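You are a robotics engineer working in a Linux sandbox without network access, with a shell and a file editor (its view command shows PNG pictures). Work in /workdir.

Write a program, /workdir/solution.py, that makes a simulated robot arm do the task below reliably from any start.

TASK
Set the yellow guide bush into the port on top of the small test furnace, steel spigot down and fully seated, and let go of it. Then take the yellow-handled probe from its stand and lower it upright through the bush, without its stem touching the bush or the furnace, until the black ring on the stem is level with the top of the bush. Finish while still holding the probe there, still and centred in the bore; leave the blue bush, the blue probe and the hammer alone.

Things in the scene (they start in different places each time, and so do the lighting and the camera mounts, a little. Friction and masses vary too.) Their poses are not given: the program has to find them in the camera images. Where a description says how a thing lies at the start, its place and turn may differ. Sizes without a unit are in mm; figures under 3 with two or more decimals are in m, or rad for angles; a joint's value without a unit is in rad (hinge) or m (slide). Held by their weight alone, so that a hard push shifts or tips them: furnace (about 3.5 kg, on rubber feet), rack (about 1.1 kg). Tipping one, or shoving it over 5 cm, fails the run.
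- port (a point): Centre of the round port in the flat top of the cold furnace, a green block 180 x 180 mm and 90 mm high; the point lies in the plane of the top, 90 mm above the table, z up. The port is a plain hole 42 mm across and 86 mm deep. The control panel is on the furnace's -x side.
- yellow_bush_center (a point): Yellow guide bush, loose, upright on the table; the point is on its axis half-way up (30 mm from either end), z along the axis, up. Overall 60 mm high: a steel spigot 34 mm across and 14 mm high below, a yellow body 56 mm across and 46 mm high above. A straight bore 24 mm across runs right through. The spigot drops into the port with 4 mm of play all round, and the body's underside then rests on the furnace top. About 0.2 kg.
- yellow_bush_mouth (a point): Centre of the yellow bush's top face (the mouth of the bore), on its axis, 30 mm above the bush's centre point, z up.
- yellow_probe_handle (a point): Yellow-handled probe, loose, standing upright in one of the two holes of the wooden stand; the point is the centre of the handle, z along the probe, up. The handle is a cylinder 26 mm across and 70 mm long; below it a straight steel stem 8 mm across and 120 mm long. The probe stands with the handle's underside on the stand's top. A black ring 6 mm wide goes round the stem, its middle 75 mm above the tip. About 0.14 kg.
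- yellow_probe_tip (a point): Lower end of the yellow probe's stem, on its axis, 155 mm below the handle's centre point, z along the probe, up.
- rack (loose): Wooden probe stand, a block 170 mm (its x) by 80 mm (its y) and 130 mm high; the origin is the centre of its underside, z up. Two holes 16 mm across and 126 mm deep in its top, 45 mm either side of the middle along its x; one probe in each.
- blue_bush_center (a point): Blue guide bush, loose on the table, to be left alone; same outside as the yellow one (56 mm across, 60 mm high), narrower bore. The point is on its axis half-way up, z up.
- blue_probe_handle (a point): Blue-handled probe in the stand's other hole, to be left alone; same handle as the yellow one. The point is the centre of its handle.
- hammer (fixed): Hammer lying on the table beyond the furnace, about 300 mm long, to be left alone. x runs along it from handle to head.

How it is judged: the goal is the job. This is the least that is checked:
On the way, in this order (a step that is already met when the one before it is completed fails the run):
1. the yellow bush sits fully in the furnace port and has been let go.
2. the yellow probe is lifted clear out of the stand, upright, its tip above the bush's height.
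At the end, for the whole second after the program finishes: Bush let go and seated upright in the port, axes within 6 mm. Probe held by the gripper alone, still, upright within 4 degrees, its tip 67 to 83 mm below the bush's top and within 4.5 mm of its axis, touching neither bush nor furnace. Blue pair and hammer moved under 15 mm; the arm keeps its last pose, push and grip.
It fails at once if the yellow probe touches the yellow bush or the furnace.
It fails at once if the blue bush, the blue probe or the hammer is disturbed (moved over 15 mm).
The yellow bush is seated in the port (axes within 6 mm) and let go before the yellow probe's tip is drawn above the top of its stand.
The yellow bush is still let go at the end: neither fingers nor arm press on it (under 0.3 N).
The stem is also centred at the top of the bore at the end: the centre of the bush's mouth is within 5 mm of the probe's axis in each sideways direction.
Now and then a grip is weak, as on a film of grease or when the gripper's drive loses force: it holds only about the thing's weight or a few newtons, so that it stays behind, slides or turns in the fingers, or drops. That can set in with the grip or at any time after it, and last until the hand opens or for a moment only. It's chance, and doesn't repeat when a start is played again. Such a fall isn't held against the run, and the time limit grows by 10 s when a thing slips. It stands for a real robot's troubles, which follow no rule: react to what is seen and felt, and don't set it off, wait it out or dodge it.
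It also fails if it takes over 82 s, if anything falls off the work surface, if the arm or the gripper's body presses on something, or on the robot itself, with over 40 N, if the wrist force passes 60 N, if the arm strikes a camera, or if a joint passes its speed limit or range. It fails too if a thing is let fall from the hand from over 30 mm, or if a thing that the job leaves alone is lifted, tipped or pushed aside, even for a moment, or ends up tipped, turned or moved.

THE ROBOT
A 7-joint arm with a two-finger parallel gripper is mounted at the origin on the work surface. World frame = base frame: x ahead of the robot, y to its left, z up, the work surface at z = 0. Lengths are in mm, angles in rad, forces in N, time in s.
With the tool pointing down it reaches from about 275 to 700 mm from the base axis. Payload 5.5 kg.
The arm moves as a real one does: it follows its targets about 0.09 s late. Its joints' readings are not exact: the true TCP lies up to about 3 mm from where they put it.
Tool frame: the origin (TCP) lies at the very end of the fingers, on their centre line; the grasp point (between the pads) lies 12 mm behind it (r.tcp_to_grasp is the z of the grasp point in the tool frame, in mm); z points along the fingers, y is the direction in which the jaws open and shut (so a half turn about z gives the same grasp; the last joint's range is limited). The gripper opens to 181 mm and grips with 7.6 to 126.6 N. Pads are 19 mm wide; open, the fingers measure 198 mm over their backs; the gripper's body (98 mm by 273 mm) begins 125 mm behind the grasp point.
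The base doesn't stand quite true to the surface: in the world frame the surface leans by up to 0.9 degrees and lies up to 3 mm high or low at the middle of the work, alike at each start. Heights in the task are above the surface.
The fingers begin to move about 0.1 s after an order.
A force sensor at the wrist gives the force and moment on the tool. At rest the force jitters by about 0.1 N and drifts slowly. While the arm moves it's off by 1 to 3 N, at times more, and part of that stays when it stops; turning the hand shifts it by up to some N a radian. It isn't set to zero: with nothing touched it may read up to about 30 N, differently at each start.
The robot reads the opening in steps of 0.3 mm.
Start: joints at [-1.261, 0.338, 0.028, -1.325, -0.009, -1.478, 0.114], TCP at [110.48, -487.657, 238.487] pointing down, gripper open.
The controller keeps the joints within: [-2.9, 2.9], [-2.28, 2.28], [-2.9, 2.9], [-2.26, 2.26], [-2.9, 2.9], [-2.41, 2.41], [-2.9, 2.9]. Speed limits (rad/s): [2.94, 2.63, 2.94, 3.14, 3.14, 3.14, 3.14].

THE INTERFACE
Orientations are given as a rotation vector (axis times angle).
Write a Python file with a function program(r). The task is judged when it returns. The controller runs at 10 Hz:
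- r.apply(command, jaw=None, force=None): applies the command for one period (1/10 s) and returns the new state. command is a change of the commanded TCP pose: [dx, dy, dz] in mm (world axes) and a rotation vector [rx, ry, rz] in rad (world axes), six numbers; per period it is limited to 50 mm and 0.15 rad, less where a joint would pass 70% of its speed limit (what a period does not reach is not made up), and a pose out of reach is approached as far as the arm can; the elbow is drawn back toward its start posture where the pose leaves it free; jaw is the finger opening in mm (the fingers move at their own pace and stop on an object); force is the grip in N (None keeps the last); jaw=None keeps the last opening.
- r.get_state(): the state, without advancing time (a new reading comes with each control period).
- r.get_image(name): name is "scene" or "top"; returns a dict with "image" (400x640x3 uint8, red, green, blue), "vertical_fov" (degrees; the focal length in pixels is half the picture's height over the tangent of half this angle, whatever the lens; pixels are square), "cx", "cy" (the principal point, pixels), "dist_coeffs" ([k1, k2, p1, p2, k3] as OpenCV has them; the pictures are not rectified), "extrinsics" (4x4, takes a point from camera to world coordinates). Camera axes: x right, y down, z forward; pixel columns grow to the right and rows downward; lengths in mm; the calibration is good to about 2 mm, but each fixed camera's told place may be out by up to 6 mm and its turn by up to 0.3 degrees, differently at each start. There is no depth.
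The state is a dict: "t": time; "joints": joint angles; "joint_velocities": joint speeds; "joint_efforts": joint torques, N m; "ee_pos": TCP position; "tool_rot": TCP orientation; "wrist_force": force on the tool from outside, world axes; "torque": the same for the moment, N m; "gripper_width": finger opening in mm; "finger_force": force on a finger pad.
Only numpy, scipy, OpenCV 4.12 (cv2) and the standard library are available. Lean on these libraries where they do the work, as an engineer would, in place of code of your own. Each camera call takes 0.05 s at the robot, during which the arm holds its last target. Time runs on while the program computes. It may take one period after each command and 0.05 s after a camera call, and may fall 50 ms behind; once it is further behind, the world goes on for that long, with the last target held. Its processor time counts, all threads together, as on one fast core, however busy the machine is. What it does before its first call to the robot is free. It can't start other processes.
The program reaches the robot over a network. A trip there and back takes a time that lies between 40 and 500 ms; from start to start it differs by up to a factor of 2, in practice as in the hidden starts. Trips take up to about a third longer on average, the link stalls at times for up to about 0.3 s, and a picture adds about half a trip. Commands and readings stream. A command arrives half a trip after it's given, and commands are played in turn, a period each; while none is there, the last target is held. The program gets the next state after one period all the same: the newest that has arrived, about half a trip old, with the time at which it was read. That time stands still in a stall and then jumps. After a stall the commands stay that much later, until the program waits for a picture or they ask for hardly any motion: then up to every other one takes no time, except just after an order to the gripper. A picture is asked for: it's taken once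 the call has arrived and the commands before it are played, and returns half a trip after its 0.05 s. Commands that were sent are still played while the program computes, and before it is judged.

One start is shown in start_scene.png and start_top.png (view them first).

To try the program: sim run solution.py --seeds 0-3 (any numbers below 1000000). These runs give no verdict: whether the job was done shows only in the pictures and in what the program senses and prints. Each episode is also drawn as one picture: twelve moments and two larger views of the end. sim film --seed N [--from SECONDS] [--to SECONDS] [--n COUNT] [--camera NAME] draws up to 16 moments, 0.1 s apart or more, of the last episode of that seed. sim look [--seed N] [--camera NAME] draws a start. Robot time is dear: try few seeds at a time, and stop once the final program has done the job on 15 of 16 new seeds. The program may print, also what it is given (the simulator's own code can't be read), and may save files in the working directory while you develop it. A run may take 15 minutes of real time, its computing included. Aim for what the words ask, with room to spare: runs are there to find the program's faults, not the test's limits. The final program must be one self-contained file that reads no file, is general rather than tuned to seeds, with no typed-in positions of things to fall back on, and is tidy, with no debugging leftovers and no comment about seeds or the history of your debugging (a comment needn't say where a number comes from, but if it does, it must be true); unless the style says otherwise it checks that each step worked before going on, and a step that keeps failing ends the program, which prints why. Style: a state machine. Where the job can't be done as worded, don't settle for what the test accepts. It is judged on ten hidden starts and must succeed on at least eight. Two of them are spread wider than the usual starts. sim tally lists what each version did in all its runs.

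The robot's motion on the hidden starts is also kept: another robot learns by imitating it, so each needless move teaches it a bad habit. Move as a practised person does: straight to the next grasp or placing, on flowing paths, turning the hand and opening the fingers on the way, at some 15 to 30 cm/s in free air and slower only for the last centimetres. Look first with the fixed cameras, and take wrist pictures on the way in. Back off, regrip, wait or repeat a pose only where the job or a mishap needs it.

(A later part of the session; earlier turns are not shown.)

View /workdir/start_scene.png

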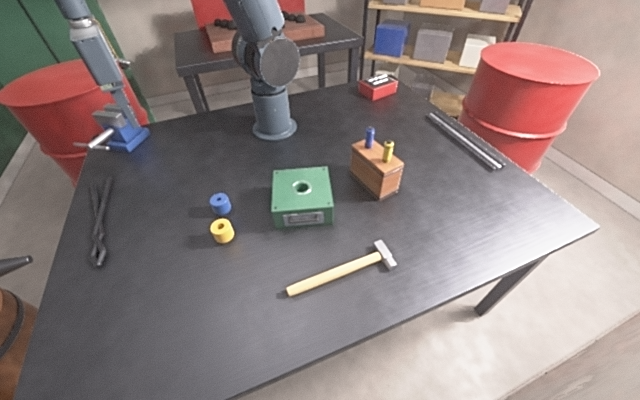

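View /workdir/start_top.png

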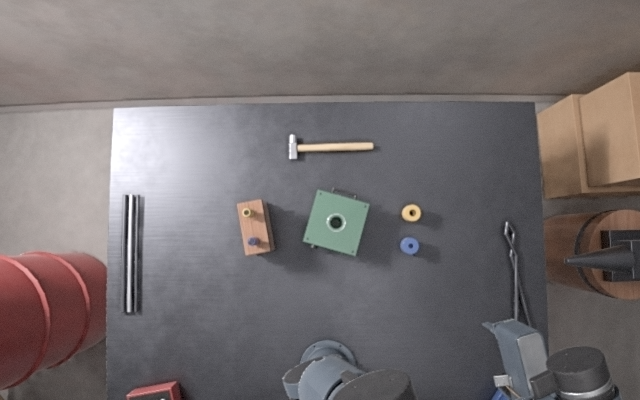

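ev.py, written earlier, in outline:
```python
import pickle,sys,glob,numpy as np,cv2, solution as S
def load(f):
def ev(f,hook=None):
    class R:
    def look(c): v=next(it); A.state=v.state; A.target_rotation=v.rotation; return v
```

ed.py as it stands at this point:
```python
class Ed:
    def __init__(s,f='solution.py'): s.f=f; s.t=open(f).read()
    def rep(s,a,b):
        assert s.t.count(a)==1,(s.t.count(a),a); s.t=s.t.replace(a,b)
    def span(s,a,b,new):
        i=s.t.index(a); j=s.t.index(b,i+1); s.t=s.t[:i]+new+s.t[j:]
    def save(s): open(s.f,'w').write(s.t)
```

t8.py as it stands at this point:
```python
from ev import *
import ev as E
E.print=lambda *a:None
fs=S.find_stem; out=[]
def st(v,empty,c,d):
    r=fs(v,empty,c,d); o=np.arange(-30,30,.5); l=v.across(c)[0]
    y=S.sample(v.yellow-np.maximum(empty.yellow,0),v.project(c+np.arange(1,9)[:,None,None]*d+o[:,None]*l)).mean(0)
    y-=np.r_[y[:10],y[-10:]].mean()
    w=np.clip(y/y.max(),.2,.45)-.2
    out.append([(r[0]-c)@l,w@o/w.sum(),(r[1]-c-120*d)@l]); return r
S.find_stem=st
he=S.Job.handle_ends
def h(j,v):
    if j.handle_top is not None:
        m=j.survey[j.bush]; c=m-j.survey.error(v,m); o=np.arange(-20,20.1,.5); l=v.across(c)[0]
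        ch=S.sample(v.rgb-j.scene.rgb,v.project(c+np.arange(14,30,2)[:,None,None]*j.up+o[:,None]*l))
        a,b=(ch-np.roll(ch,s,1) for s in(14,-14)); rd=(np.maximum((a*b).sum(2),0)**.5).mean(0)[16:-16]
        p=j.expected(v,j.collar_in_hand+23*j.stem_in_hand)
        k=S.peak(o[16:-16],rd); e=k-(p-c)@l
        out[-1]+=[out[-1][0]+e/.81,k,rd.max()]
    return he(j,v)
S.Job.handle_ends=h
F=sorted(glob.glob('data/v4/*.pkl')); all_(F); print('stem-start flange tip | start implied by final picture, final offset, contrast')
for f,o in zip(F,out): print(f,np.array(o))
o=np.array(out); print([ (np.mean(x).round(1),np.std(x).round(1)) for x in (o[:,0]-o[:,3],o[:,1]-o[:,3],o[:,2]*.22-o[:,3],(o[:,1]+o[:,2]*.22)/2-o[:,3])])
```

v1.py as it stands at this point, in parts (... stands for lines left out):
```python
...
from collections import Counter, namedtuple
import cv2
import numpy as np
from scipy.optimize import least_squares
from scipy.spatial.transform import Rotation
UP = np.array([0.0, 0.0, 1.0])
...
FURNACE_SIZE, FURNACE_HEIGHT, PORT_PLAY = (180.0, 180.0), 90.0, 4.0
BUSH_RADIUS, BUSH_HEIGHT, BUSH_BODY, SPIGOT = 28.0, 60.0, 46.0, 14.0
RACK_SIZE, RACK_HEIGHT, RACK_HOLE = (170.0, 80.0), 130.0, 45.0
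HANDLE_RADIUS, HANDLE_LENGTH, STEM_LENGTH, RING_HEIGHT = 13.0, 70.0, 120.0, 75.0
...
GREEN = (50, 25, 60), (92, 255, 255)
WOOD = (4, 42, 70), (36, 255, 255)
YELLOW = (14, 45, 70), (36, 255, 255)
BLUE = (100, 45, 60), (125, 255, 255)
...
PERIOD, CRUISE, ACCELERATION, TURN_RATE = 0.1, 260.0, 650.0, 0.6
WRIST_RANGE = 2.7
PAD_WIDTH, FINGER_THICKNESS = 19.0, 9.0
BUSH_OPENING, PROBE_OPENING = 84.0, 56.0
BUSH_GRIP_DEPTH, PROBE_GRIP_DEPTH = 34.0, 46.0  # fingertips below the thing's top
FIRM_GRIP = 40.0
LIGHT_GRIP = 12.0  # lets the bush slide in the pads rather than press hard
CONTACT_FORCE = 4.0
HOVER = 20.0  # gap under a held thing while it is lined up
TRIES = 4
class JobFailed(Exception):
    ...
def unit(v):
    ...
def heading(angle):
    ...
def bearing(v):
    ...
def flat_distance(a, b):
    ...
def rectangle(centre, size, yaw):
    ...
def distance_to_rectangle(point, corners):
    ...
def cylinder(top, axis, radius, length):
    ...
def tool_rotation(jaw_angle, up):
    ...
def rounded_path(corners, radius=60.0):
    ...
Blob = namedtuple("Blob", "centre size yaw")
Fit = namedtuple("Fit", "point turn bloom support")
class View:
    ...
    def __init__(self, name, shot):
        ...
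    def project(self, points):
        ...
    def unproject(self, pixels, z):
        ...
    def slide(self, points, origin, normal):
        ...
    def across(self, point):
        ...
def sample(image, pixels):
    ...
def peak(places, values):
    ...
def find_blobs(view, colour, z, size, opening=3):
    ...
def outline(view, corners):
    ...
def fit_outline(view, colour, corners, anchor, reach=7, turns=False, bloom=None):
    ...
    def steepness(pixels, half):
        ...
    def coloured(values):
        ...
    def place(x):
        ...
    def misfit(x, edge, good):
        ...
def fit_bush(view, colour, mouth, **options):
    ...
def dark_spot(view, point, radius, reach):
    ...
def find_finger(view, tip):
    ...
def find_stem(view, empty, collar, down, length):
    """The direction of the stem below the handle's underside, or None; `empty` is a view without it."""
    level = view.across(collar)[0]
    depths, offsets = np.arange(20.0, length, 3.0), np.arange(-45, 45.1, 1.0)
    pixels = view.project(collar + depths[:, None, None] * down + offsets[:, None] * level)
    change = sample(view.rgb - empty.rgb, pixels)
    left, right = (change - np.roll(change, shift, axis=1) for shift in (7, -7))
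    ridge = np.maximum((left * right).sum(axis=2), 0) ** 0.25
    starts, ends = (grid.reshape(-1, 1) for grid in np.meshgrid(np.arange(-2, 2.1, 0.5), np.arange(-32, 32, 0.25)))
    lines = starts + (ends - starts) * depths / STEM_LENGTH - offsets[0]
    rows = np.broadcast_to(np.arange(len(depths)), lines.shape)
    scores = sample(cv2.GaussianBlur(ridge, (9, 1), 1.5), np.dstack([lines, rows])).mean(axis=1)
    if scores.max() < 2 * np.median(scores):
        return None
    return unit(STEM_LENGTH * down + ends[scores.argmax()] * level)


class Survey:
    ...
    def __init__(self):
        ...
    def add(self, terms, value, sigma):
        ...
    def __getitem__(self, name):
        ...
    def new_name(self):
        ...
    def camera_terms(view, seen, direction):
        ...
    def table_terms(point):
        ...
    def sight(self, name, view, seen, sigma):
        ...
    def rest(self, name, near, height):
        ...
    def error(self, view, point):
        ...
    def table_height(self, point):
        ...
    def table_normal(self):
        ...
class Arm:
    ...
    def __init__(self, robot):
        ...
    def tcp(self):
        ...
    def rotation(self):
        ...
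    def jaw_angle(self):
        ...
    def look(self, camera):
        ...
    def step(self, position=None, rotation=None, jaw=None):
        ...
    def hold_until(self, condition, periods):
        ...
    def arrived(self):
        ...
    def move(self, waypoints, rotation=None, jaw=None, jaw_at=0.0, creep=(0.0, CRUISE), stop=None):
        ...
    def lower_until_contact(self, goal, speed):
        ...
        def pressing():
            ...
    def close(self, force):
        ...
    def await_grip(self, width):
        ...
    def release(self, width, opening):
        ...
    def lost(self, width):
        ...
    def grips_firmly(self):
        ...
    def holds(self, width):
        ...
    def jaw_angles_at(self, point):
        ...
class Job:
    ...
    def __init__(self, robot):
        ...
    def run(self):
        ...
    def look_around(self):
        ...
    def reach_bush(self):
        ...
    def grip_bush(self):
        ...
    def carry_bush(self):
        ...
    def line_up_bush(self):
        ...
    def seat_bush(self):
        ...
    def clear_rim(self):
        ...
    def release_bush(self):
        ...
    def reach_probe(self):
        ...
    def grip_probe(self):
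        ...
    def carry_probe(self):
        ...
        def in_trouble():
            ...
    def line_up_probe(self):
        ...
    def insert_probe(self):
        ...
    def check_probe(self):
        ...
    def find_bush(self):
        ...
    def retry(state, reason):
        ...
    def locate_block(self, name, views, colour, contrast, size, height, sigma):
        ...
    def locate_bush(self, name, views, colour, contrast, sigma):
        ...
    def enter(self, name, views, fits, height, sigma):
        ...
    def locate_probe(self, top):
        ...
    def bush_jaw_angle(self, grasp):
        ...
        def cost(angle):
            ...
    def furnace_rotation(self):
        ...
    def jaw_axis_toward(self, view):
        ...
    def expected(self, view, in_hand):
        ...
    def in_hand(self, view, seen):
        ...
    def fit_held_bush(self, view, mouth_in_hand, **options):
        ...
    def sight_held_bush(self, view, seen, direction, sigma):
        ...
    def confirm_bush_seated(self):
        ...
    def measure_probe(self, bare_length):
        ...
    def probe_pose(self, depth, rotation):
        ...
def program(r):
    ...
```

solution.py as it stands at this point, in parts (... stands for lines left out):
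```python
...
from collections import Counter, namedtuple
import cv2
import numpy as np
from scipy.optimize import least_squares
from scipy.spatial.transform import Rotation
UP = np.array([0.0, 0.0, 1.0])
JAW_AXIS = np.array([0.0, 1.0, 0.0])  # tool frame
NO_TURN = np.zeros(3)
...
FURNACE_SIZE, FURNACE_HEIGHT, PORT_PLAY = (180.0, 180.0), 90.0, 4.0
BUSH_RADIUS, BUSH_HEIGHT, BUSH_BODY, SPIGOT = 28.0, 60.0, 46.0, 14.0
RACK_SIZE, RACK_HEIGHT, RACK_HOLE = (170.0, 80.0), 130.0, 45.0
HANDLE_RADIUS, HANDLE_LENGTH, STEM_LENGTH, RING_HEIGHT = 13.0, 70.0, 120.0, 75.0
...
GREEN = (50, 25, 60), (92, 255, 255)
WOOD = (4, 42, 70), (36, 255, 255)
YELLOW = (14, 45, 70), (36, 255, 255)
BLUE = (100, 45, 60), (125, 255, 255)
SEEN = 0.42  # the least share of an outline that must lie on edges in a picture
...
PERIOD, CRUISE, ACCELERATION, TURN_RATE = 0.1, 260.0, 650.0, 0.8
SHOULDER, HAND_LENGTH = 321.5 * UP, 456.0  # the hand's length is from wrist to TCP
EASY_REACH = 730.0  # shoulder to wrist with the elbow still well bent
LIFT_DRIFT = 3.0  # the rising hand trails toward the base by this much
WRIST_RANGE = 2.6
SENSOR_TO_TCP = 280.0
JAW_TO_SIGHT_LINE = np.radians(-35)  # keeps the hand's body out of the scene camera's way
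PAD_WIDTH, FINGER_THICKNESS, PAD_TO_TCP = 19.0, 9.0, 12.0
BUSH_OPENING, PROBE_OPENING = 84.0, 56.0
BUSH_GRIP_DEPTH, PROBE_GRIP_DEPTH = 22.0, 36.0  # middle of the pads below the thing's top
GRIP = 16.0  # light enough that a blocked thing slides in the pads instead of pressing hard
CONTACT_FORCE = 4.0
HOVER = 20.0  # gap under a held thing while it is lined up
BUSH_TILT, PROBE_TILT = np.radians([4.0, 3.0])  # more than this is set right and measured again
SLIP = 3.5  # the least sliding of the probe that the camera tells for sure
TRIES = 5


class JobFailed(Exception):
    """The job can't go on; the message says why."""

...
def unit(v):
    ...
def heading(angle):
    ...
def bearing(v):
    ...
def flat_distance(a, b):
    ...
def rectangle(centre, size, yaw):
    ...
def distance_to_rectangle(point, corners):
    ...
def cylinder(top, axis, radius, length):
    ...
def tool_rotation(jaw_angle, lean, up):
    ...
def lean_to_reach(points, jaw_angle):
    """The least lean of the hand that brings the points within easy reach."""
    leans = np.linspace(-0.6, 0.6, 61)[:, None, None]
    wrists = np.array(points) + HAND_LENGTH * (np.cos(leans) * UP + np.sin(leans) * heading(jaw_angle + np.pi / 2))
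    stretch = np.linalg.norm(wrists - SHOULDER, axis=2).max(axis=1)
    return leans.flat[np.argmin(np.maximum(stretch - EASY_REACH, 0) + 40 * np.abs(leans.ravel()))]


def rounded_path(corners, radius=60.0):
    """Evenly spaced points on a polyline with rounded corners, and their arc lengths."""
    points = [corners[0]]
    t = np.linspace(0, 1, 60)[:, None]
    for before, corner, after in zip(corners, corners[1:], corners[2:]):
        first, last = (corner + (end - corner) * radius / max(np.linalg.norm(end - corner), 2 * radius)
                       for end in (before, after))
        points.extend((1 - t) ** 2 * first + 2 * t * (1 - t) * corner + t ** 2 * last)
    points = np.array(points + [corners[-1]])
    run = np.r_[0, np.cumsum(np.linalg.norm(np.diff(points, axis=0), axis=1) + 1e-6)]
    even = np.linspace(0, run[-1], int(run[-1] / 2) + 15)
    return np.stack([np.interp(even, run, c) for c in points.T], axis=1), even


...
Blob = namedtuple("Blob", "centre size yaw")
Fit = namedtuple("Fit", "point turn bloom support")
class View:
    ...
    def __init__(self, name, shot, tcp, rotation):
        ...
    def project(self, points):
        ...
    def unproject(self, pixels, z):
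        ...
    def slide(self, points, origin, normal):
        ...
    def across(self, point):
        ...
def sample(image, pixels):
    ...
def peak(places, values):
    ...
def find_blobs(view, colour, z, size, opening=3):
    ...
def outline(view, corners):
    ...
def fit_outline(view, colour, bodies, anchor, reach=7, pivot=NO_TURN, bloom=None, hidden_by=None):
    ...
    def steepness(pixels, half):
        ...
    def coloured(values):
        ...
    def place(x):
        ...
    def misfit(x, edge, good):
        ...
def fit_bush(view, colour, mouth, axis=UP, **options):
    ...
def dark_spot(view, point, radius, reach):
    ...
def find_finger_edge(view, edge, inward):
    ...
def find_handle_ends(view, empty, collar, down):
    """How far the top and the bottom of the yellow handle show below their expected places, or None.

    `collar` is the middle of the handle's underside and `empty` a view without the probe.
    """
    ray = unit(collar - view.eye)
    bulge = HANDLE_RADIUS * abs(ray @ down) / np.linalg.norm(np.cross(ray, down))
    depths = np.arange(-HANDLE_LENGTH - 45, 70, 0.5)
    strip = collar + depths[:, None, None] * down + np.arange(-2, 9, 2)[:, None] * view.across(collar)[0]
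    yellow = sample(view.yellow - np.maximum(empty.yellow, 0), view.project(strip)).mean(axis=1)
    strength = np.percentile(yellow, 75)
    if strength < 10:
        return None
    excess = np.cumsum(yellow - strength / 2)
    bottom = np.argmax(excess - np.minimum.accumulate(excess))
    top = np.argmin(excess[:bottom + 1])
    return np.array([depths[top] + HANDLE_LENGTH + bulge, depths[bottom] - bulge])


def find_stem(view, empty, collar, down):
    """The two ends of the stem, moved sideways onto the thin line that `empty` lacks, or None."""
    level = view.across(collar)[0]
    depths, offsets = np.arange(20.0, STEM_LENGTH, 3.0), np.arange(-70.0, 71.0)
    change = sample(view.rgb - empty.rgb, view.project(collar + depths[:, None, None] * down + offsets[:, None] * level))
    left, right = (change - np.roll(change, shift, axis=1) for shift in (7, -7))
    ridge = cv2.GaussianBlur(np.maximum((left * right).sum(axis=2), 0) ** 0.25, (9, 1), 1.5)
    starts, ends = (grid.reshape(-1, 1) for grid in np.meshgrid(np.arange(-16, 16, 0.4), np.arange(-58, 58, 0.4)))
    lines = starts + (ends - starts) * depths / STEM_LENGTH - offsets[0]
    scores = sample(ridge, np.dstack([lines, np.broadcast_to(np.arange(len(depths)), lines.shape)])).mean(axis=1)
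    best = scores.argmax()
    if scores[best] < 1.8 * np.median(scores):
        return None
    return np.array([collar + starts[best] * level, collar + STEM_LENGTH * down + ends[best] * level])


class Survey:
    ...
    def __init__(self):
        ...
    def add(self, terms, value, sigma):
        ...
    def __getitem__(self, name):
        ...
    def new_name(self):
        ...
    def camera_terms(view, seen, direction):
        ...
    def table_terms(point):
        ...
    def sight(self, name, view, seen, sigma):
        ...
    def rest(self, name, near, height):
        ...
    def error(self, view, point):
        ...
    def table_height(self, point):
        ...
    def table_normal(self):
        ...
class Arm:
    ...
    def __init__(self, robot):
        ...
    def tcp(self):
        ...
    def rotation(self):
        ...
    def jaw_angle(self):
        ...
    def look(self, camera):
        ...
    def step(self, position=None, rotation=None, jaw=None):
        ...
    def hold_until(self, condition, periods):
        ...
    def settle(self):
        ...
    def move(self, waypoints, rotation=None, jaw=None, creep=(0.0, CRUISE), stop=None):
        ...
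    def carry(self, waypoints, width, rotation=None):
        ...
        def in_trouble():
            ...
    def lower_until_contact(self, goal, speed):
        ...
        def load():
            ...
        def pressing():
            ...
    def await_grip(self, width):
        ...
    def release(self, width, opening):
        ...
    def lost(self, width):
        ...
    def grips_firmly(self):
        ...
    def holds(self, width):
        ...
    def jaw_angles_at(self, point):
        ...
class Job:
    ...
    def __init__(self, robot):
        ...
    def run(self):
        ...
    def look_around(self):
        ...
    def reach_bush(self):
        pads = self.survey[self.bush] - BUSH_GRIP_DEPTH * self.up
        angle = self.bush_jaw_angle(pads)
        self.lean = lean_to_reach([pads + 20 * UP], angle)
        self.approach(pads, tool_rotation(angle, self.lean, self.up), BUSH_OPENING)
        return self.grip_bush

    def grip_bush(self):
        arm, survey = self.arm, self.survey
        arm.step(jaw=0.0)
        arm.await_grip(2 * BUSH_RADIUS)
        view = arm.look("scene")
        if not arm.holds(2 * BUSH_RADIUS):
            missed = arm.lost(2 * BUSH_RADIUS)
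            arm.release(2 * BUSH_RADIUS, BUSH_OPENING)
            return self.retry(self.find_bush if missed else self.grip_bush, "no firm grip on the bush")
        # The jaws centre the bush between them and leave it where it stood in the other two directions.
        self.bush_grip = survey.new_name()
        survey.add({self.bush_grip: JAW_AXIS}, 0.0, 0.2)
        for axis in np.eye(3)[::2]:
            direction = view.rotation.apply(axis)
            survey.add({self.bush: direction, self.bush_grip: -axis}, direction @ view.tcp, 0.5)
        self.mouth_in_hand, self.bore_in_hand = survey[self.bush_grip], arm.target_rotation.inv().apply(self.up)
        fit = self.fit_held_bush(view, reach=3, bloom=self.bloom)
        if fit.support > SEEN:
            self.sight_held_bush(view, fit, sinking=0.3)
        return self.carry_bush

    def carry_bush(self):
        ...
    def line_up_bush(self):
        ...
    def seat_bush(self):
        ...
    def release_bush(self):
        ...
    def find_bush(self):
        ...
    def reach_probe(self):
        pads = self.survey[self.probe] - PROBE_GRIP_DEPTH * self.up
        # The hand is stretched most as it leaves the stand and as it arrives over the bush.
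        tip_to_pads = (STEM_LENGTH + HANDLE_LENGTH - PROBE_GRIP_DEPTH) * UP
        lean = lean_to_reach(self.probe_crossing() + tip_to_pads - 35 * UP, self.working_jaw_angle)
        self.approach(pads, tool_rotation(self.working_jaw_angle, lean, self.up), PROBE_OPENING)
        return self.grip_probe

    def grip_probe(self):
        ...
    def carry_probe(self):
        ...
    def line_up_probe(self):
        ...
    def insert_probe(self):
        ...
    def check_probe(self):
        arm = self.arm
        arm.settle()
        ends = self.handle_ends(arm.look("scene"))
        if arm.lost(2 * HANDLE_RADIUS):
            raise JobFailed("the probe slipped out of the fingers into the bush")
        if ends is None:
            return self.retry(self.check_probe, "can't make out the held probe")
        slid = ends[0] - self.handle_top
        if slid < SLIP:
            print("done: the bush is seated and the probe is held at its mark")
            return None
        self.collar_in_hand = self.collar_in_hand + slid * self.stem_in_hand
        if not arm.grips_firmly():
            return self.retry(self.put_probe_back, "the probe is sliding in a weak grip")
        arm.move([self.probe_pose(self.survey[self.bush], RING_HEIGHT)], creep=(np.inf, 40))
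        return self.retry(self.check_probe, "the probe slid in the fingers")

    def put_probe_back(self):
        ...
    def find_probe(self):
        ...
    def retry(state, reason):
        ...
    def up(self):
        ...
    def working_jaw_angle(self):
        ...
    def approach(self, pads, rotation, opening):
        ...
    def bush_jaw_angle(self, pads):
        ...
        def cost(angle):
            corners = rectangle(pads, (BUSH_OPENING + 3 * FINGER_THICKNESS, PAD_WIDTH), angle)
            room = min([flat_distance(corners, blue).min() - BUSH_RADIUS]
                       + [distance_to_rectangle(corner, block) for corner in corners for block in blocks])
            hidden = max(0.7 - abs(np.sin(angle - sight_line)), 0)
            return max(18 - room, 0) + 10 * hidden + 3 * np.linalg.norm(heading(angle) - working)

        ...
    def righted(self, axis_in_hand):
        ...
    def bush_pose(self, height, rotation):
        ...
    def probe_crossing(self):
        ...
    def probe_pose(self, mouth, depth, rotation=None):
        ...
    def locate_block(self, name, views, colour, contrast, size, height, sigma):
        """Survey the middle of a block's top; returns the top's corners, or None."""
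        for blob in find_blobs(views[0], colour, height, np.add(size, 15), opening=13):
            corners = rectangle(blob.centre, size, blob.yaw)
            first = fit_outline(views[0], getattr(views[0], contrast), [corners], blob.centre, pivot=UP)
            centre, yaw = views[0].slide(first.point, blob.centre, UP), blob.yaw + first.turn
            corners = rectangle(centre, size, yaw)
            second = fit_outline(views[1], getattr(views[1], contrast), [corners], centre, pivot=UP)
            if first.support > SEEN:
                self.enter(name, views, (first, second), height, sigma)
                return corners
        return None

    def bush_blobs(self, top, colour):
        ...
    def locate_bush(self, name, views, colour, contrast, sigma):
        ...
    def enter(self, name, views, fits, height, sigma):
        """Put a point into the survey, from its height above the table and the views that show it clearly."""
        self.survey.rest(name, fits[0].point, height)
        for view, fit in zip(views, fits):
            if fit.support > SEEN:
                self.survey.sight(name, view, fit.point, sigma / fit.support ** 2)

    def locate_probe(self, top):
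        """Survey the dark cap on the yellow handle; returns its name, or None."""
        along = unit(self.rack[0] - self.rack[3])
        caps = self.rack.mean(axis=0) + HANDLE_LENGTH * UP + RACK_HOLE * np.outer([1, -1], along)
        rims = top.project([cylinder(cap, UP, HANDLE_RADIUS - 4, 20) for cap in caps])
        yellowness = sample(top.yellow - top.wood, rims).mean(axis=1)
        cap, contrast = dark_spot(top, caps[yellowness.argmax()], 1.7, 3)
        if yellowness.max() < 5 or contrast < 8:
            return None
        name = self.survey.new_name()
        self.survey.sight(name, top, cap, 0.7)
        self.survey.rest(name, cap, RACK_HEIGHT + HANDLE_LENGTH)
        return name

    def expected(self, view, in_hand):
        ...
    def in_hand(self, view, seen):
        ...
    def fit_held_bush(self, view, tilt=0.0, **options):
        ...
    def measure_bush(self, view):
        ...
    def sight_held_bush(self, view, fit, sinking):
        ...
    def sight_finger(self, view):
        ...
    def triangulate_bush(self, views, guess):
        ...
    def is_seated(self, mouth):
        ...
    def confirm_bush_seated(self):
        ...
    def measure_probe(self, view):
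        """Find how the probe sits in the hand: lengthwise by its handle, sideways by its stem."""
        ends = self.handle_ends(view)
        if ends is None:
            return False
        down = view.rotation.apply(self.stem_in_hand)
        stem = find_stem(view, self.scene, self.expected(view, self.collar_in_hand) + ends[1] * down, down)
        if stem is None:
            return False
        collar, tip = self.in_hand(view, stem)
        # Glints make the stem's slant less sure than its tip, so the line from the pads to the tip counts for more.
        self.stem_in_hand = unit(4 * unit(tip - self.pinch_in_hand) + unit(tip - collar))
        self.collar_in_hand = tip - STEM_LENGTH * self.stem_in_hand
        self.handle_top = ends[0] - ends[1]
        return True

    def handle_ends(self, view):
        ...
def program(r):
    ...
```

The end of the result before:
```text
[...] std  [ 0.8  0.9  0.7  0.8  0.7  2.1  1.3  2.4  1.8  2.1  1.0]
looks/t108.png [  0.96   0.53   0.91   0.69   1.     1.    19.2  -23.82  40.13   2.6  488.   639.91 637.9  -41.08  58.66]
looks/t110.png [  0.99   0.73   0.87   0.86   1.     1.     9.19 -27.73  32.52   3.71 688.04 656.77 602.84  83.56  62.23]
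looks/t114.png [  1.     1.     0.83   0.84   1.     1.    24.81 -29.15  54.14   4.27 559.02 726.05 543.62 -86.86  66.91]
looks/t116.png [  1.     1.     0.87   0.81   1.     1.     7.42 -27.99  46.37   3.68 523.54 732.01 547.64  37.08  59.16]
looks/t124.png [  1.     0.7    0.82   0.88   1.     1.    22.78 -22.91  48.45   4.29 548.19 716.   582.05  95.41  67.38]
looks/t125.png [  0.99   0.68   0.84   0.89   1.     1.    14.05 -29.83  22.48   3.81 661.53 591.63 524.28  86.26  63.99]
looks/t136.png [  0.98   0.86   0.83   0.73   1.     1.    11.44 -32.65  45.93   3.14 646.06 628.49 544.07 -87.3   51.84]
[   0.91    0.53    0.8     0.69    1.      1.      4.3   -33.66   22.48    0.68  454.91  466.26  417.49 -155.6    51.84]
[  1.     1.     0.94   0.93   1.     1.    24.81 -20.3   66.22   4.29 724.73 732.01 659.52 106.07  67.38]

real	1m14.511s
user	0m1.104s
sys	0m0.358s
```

```bash
cd /workdir; cat > t10.py <<'E'
from ev import *
import ev as E
E.print=lambda *a:None
fh=S.find_handle_ends; ims=[]
def h(v,empty,c,d):
    r=fh(v,empty,c,d); z=np.arange(-115,40,.4); o=np.arange(-30,30,.4); print(r,end=' \n'[len(ims)%2])
    P=v.project(c+z[:,None,None]*d+o[:,None]*v.across(c)[0]); im=S.sample(v.rgb,P).clip(0,255).astype(np.uint8)
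    ray=S.unit(c-v.eye); b=13*abs(ray@d)/np.linalg.norm(np.cross(ray,d))
    for k in (r[0]-70-b,r[1]+b): im[int((k+115)/.4),::3]=(255,0,0)
    im[::8,75]=(255,0,0); ims.append(im); return r
S.find_handle_ends=h
all_(sorted(glob.glob('data/v4/*.pkl')))
cv2.imwrite('pics/z.png',np.vstack([np.hstack(ims[:12]),np.hstack(ims[12:]),np.hstack([cv2.resize(cv2.imread('looks/t%d.png'%s)[170:290,170:290],(360,360),interpolation=2) for s in (108,110,114,124,125)])[...,::-1]])[...,::-1])
E
python3 t10.py
```

View /workdir/pics/z.png

```text
[ 3.8 -0.3] [ 4.0  2.5]
[ 3.6  3.9] [-1.9  3.4]
[ 7.7 -2.7] [10.1 -2.1]
[ 4.2  0.3] [ 7.7  3.3]
[ 12.0   4.5] [ 10.4   3.6]
[ 8.0  2.5] [ 5.6 -0.6]
[ 6.6 -1.6] [ 7.9  1.6]
[ 5.4 -0.4] [-0.7 -0.3]
[ 6.5  1.5] [ 5.9  2.6]
[ 2.0 -1.0] [ 2.5 -6.0]
[ 7.5  0.0] [ 7.1  1.4]
[ 3.3 -2.3] [ 5.0  1.0]
```

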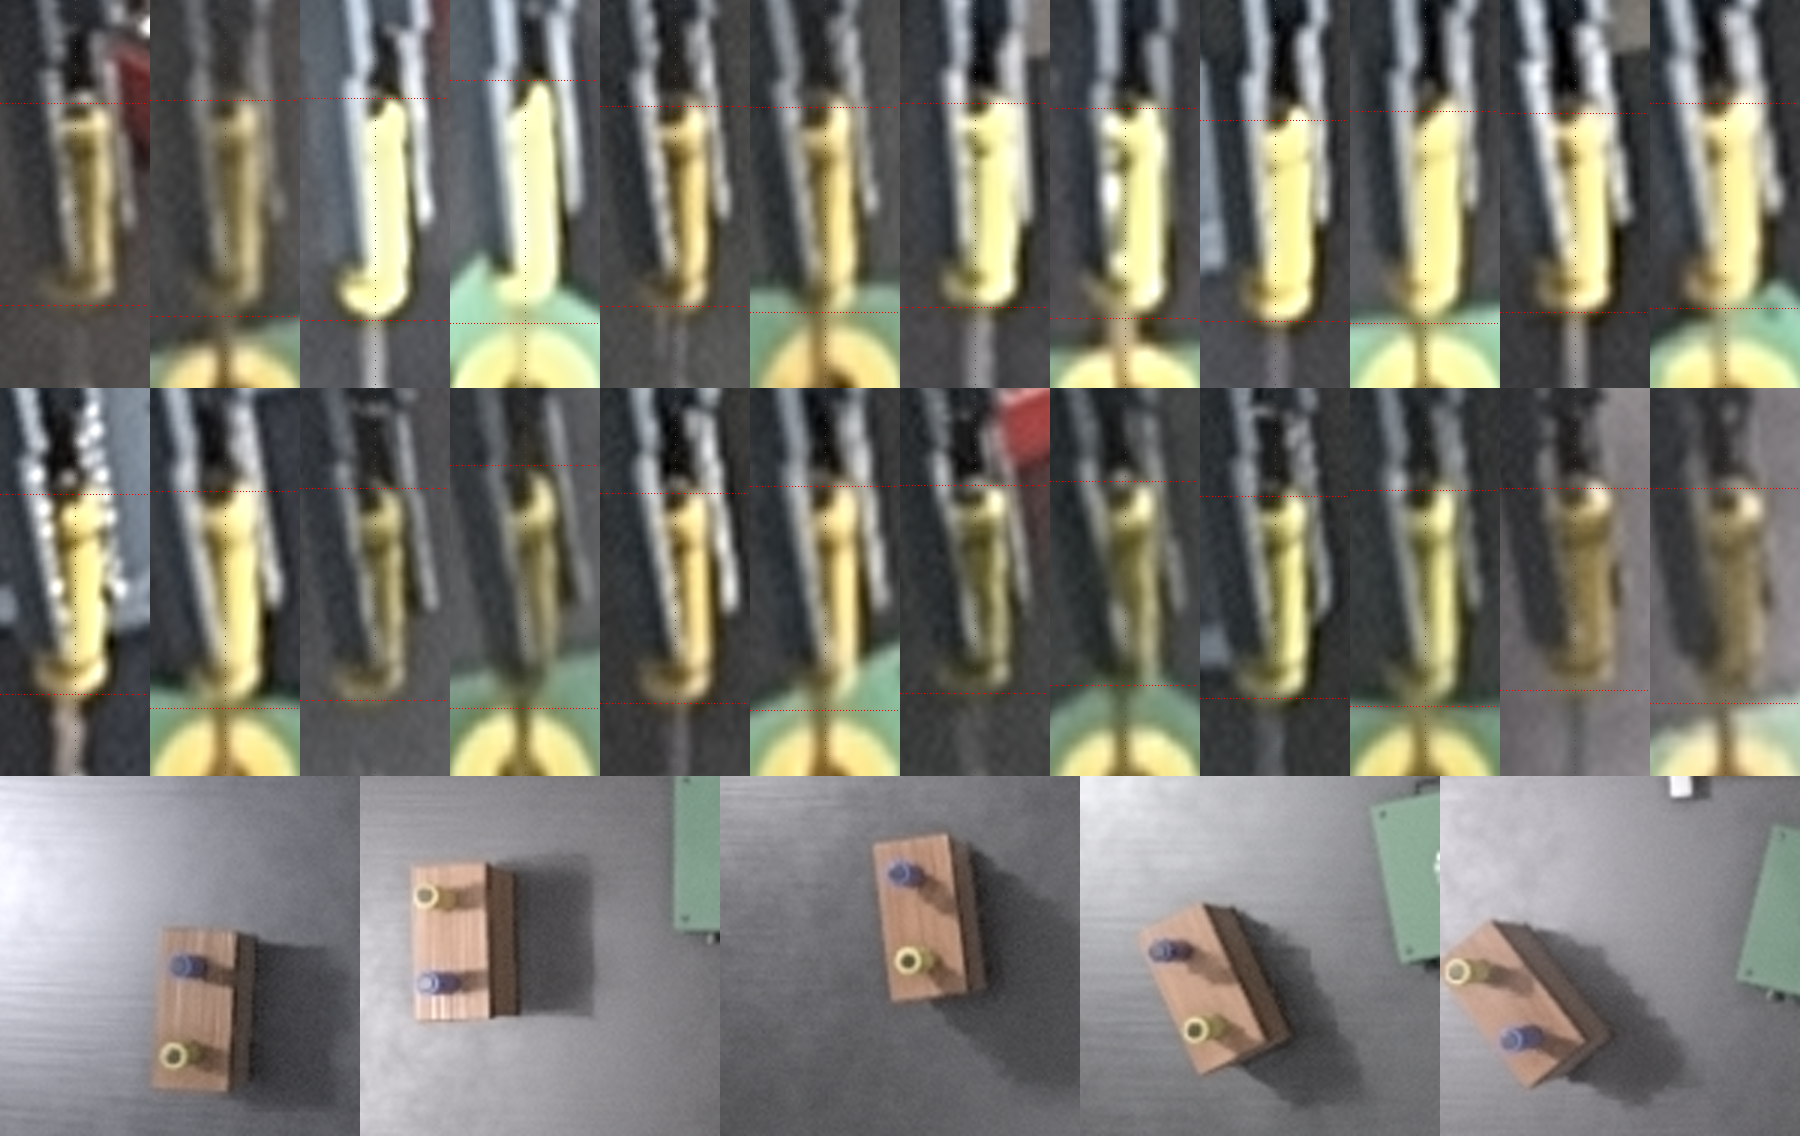

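```bash
cd /workdir; python3 - <<'E'
from ed import Ed
e=Ed()
if 'def ridge' not in e.t:
    e.rep("if yellowness.max() < 5 or contrast < 8:","if np.ptp(yellowness) < 12 or contrast < 8:")
    e.rep("if first.support > SEEN:","if first.support > SEEN / 2:")
    e.rep('''            if fit.support > SEEN:
                self.survey.sight(name, view, fit.point, sigma / fit.support ** 2)''','''            if fit.support >= min(SEEN, max(other.support for other in fits)):
                self.survey.sight(name, view, fit.point, sigma / fit.support ** 2)''')
    e.rep("SLIP = 3.5","SLIP = 4.5")
    e.rep("sample(view.yellow - np.maximum(empty.yellow, 0), view.project(strip)).mean(axis=1)","sample(now - np.maximum(before, 0), view.project(strip)).mean(axis=1)")
    e.rep("    yellow = sample(now","    now, before = (each.yellow - 0.6 * np.maximum(each.wood, 0) for each in (view, empty))\n    yellow = sample(now")
    e.rep("np.arange(-2, 9, 2)","np.arange(0, 11, 2)")
    e.rep("if strength < 10:","if strength < 7:")
    e.span("    change = sample(view.rgb - empty.rgb","    starts, ends =",'''    pixels = view.project(collar + depths[:, None, None] * down + offsets[:, None] * level)

    def ridges(image):
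        strip = sample(image, pixels)
        left, right = (strip - np.roll(strip, shift, axis=1) for shift in (7, -7))
        return np.maximum((left * right).sum(axis=2), 0) ** 0.25

    ridge = cv2.GaussianBlur(np.minimum(ridges(view.rgb), ridges(view.rgb - empty.rgb)), (9, 1), 1.5)
''')
    e.rep('''        if ends is None:
            return False
        down = view.rotation.apply(self.stem_in_hand)
        stem = find_stem(view, self.scene, self.expected(view, self.collar_in_hand) + ends[1] * down, down)''','''        if ends is None or abs(ends[0] - ends[1]) > HANDLE_LENGTH / 4:
            return False
        sunk = ends[1] if ends[1] > 1.5 * SLIP else ends[1] / 2
        down = view.rotation.apply(self.stem_in_hand)
        stem = find_stem(view, self.scene, self.expected(view, self.collar_in_hand) + sunk * down, down)''')
    e.rep("self.handle_top = ends[0] - ends[1]","self.handle_top = ends[0] - sunk")
    e.rep('''    """The least lean of the hand that brings the points within easy reach."""''','''    """The least lean of the hand that brings the points within easy reach, and any overreach left."""''')
    e.span("    stretch = np.linalg.norm(wrists","def rounded_path",'''    overreach = np.maximum(np.linalg.norm(wrists - SHOULDER, axis=2).max(axis=1) - EASY_REACH, 0)
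    best = np.argmin(overreach + 40 * np.abs(leans.ravel()))
    return leans.flat[best], overreach[best]


''')
    e.rep("self.lean = lean_to_reach([pads + 20 * UP], angle)","self.lean = lean_to_reach([pads + HOVER * UP], angle)[0]")
    e.rep("- 35 * UP, self.working_jaw_angle)","- 35 * UP, self.working_jaw_angle)[0]")
    e.rep("            return max(18 - room, 0) + 10 * hidden +","            overreach = lean_to_reach([pads + HOVER * UP], angle)[1]\n            return max(18 - room, 0) + 10 * hidden + overreach / 5 +")
    e.save()
E
python3 t10.py; python3 ev.py data/v4/*.pkl | tail -2; python3 t8.py | tail -3
python3 - <<'E'
t=open('/workdir/devtrace.py').read()
open('/workdir/devtrace.py','w').write(t.split('#EXP')[0])
E
cat > inject.py <<'E'

# ---- fault injection for testing the recovery states (never part of the solution)
_plain=program
class _Faulty:
    """Holds the jaws slightly open for the first `rise` mm of chosen lifts while reporting a normal grip."""
    def __init__(s,r,plan): s.r=r; s.plan=plan; s.n=0; s.act=None; s.tcp_to_grasp=r.tcp_to_grasp; s.fake=None; s.c=0
    def get_image(s,n): return s.r.get_image(n)
    def fix(s,x):
        return dict(x,**s.fake) if s.fake else x
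    def get_state(s): return s.fix(s.r.get_state())
    def apply(s,c,jaw=None,force=None):
        if jaw==0: s.n+=1; s.act=s.plan.get(s.n); s.z=0
        if jaw: s.fake=s.act=None
        if s.c:
            s.c-=1
            if not s.c: s.fake=None
        if s.act and c[2]>0:
            kind,rise=s.act
            if kind=='weak':
                s.z+=c[2]
                if s.z>rise: s.fake={'finger_force':8.0}; s.act=None
            else:
                w=s.r.get_state()['gripper_width']; Z=np.zeros(6)
                if s.z==0:
                    s.fake={'gripper_width':w,'finger_force':16.0}
                    for i in range(3): s.r.apply(Z,jaw=w+8)
                s.z+=c[2]
                if s.z>rise:
                    for i in range(2): s.r.apply(Z)
                    for i in range(4): s.r.apply(Z,jaw=0,force=16)
                    s.act=None; s.c=1
        return s.fix(s.r.apply(c,jaw=jaw,force=force))
def program(r):
    if NUDGE is not None:
        init=Job.__init__
        def i2(self,rr): init(self,rr); self.nudge+=NUDGE
        Job.__init__=i2
    if PUTBACK:
        ch=Job.check_probe; done=[]
        def check_probe(self):
            if done: return ch(self)
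            done.append(1); return self.put_probe_back
        Job.check_probe=check_probe
    if ASIDE:
        sb=Job.seat_bush; d2=[]
        def seat_bush(self):
            if d2: return sb(self)
            d2.append(1); a=self.arm; a.move([a.target+[20,-50,0]]); a.lower_until_contact(a.target-22*UP,30); return self.release_bush
        Job.seat_bush=seat_bush
    _plain(_Faulty(r,PLAN))
E
cat > gi.sh <<'E'
(cat solution.py devtrace.py; echo "PLAN={};NUDGE=None;PUTBACK=ASIDE=False;$2"; cat inject.py rec.py) > inj$1.py; sim run inj$1.py --seeds $1 | sed 's/(forces smoothed.*limit)//' | grep -vE "table|drawn|printed|grip sup| pad |from above|lean"
E
sh gi.sh 20 "PLAN={1:('slip',70),2:('slip',15),3:('slip',80),4:('slip',25)}"; sh gi.sh 21 "PLAN={1:('weak',20),3:('weak',40)};NUDGE=[-6.5,2,0];PUTBACK=True"; sh gi.sh 22 "ASIDE=True"
```

```text
[ 4.3 -1.8] [ 5.5  2.0]
[ 3.6  2.9] [ 1.0  1.0]
[ 8.2 -3.7] [ 9.6 -2.6]
[ 5.2 -0.7] [ 8.1  1.9]
[ 12.5   3.0] [ 13.8   6.7]
[ 9.0  0.5] [ 8.1  0.9]
[ 6.6 -3.1] [ 8.9  1.1]
[ 5.9 -2.9] [  1.2  56.3]
mean [-0.5  0.6 -0.6  0.7  0.2  0.0 -0.8 -0.2  0.7  0.3 -0.4] 
std  [ 0.8  0.9  0.7  0.8  0.7  1.1  1.3  2.2  1.8  2.1  1.0]
data/v4/r483381.pkl [ -0.4   0.9  -1.6  -2.3  -0.7 131.8]
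data/v4/r483740.pkl [  0.4   1.9  -1.6   0.7  -0.9 167.8]
[(np.float64(1.8), np.float64(0.9)), (np.float64(2.4), np.float64(0.9)), (np.float64(1.2), np.float64(1.8)), (np.float64(1.8), np.float64(1.2))]
seed 20: ran (27.73 s, 0.1 s of it while the program computed)
  peaks : {'wrist_N': 30.34, 'joint_speed': 0.31}
      4.4  held sup 0.88 b0.12 [-2.01 -1.49]
    the bush slipped out of the fingers; next: find_bush
      8.2  held sup 0.87 b0.12 [-0.19 -0.04]
     11.5  held sup 0.80 b-0.13 [ 0.59 -9.49]
     11.5 hover [  3.09   0.07 -21.92] [-0. -0. -1.] port [519.89 -71.96  88.48]  None
     12.6 seat [  -5.    3.   31.  897. 1295.  -88.] None [ 0.59 -0.6  -0.22]
     16.5 SEATED True [-2.82 -0.06 -1.62] [0.84 0.85] felt-seen [ 2.34 -0.04  0.43]
    the probe slipped out of the fingers; next: find_probe
     24.2  ends [14.55  6.45]
           stem 7.3/1.4 [0.8] [-2.]
     26.4  ends [11.55  3.95]
    done: the bush is seated and the probe is held at its mark
     26.4 FINAL tip [ -0.22  -0.3  -74.25] slid 0.2 ff 16
    log 478959
1 run
seed 21: ran (14.72 s, 0.47 s of it while the program computed)
  peaks : {'wrist_N': 28.03, 'joint_speed': 0.4}
      3.6  held sup 0.94 b0.26 [0.56 0.51]
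    the grip on the bush went weak; next: grip_bush
      5.5  held sup 0.89 b0.25 [ 0.32 -0.88]
      7.8  held sup 0.91 b0.21 [-0.33 -1.7 ]
      7.8 hover [ -0.39   0.04 -31.19] [ 0. -0. -1.] port [438.13 -63.06  90.48]  None
    the spigot met the rim of the port; next: line_up_bush
      9.3 seat [  1.   2.  22. 954. -97. -38.] [-0.45  0.89  0.  ] [-5.39 -0.24 16.36]
      9.8  held sup 0.75 b0.12 [1.12 2.21]
      9.8 hover [  2.8    0.   -34.01] [ 0.13 -0.   -0.99] port [438.13 -63.06  90.48] SLIPPED free 0.96
    the bush turned in the fingers; next: line_up_bush
     10.2  held sup 0.94 b0.20 [ 1.01 -1.23]
     10.2 hover [  3.79   0.   -32.67] [ 0.12 -0.   -0.99] port [438.13 -63.06  90.48] SLIPPED free 0.95
    the bush turned in the fingers; next: line_up_bush
     10.9  held sup 0.93 b0.23 [-1.82  1.74]
     10.9 hover [  2.99   0.   -34.43] [ 0.17 -0.   -0.99] port [438.13 -63.06  90.48] SLIPPED free 0.93
    the spigot met the rim of the port; next: line_up_bush
     12.5 seat [   0.    3.   16. 1239. -621.   93.] [-0.47 -0.88  0.  ] [-5.98 -4.33 19.77]
     12.9  held sup 0.68 b0.19 [2.36 0.77]
     12.9 hover [  8.92  -0.   -34.62] [ 0.31 -0.   -0.95] port [438.13 -63.06  90.48] SLIPPED free 0.95
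    the bush turned in the fingers; next: line_up_bush
    stopped: no success after 5 tries at line_up_bush
    log 478469
1 run
seed 22: ran (33.37 s, 0.2 s of it while the program computed)
  peaks : {'wrist_N': 24.85, 'joint_speed': 0.28}
      3.8  held sup 0.97 b0.10 [5.6  2.18]
      6.8  held sup 0.88 b-0.03 [ 0.5  -1.89]
      6.8 hover [  3.95  -0.02 -33.41] [-0. -0. -1.] port [ 559.14 -145.37   90.06]  None
     13.1 SEATED False None [0.14 0.09] felt-seen None
    the bush is not seated; next: find_bush
     18.5  held sup 0.77 b0.15 [-1.13 -0.92]
     20.0  held sup 0.88 b0.05 [ 0.81 -1.  ]
     20.0 hover [  1.24   0.   -32.54] [-0.  0. -1.] port [ 558.99 -144.46   89.87]  None
     21.6 seat [ -1.   2.  16. 533. 272.  14.] None [-0.23 -0.28 -1.59]
     25.9 SEATED True [-0.23  0.49 -0.99] [0.87 0.78] felt-seen [-0.06 -0.57 -0.92]
     29.7  ends [ 4.17 -6.67]
           stem 3.0/0.8 [3.6] [-0.8]
     32.0  ends [ 4.85 -0.85]
    done: the bush is seated and the probe is held at its mark
     32.0 FINAL tip [ -0.47  -0.92 -74.9 ] slid -2.6 ff 16
    log 451167
1 run
Traceback (most recent call last):
  File "/workdir/t10.py", line 12, in <module>
    all_(sorted(glob.glob('data/v4/*.pkl')))
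    ~~~~^^^^^^^^^^^^^^^^^^^^^^^^^^^^^^^^^^^^
  File "/workdir/ev.py", line 32, in all_
    R=np.array([r for r in (ev(f,hook) for f in fs) if r is not None]); print('mean',R.mean(0),'\nstd ',R.std(0))
                           ^^^^^^^^^^^^^^^^^^^^^^^^
  File "/workdir/ev.py", line 32, in <genexpr>
    R=np.array([r for r in (ev(f,hook) for f in fs) if r is not None]); print('mean',R.mean(0),'\nstd ',R.std(0))
                            ~~^^^^^^^^
  File "/workdir/ev.py", line 28, in ev
    ok=j.measure_probe(V[6]); en=j.handle_ends(V[7])
                                 ~~~~~~~~~~~~~^^^^^^
  File "/workdir/solution.py", line 982, in handle_ends
    return find_handle_ends(view, self.scene, self.expected(view, self.collar_in_hand),
  File "/workdir/t10.py", line 9, in h
    for k in (r[0]-70-b,r[1]+b): im[int((k+115)/.4),::3]=(255,0,0)
                                 ~~^^^^^^^^^^^^^^^^^^^^^
IndexError: index 461 is out of bounds for axis 0 with size 388
```

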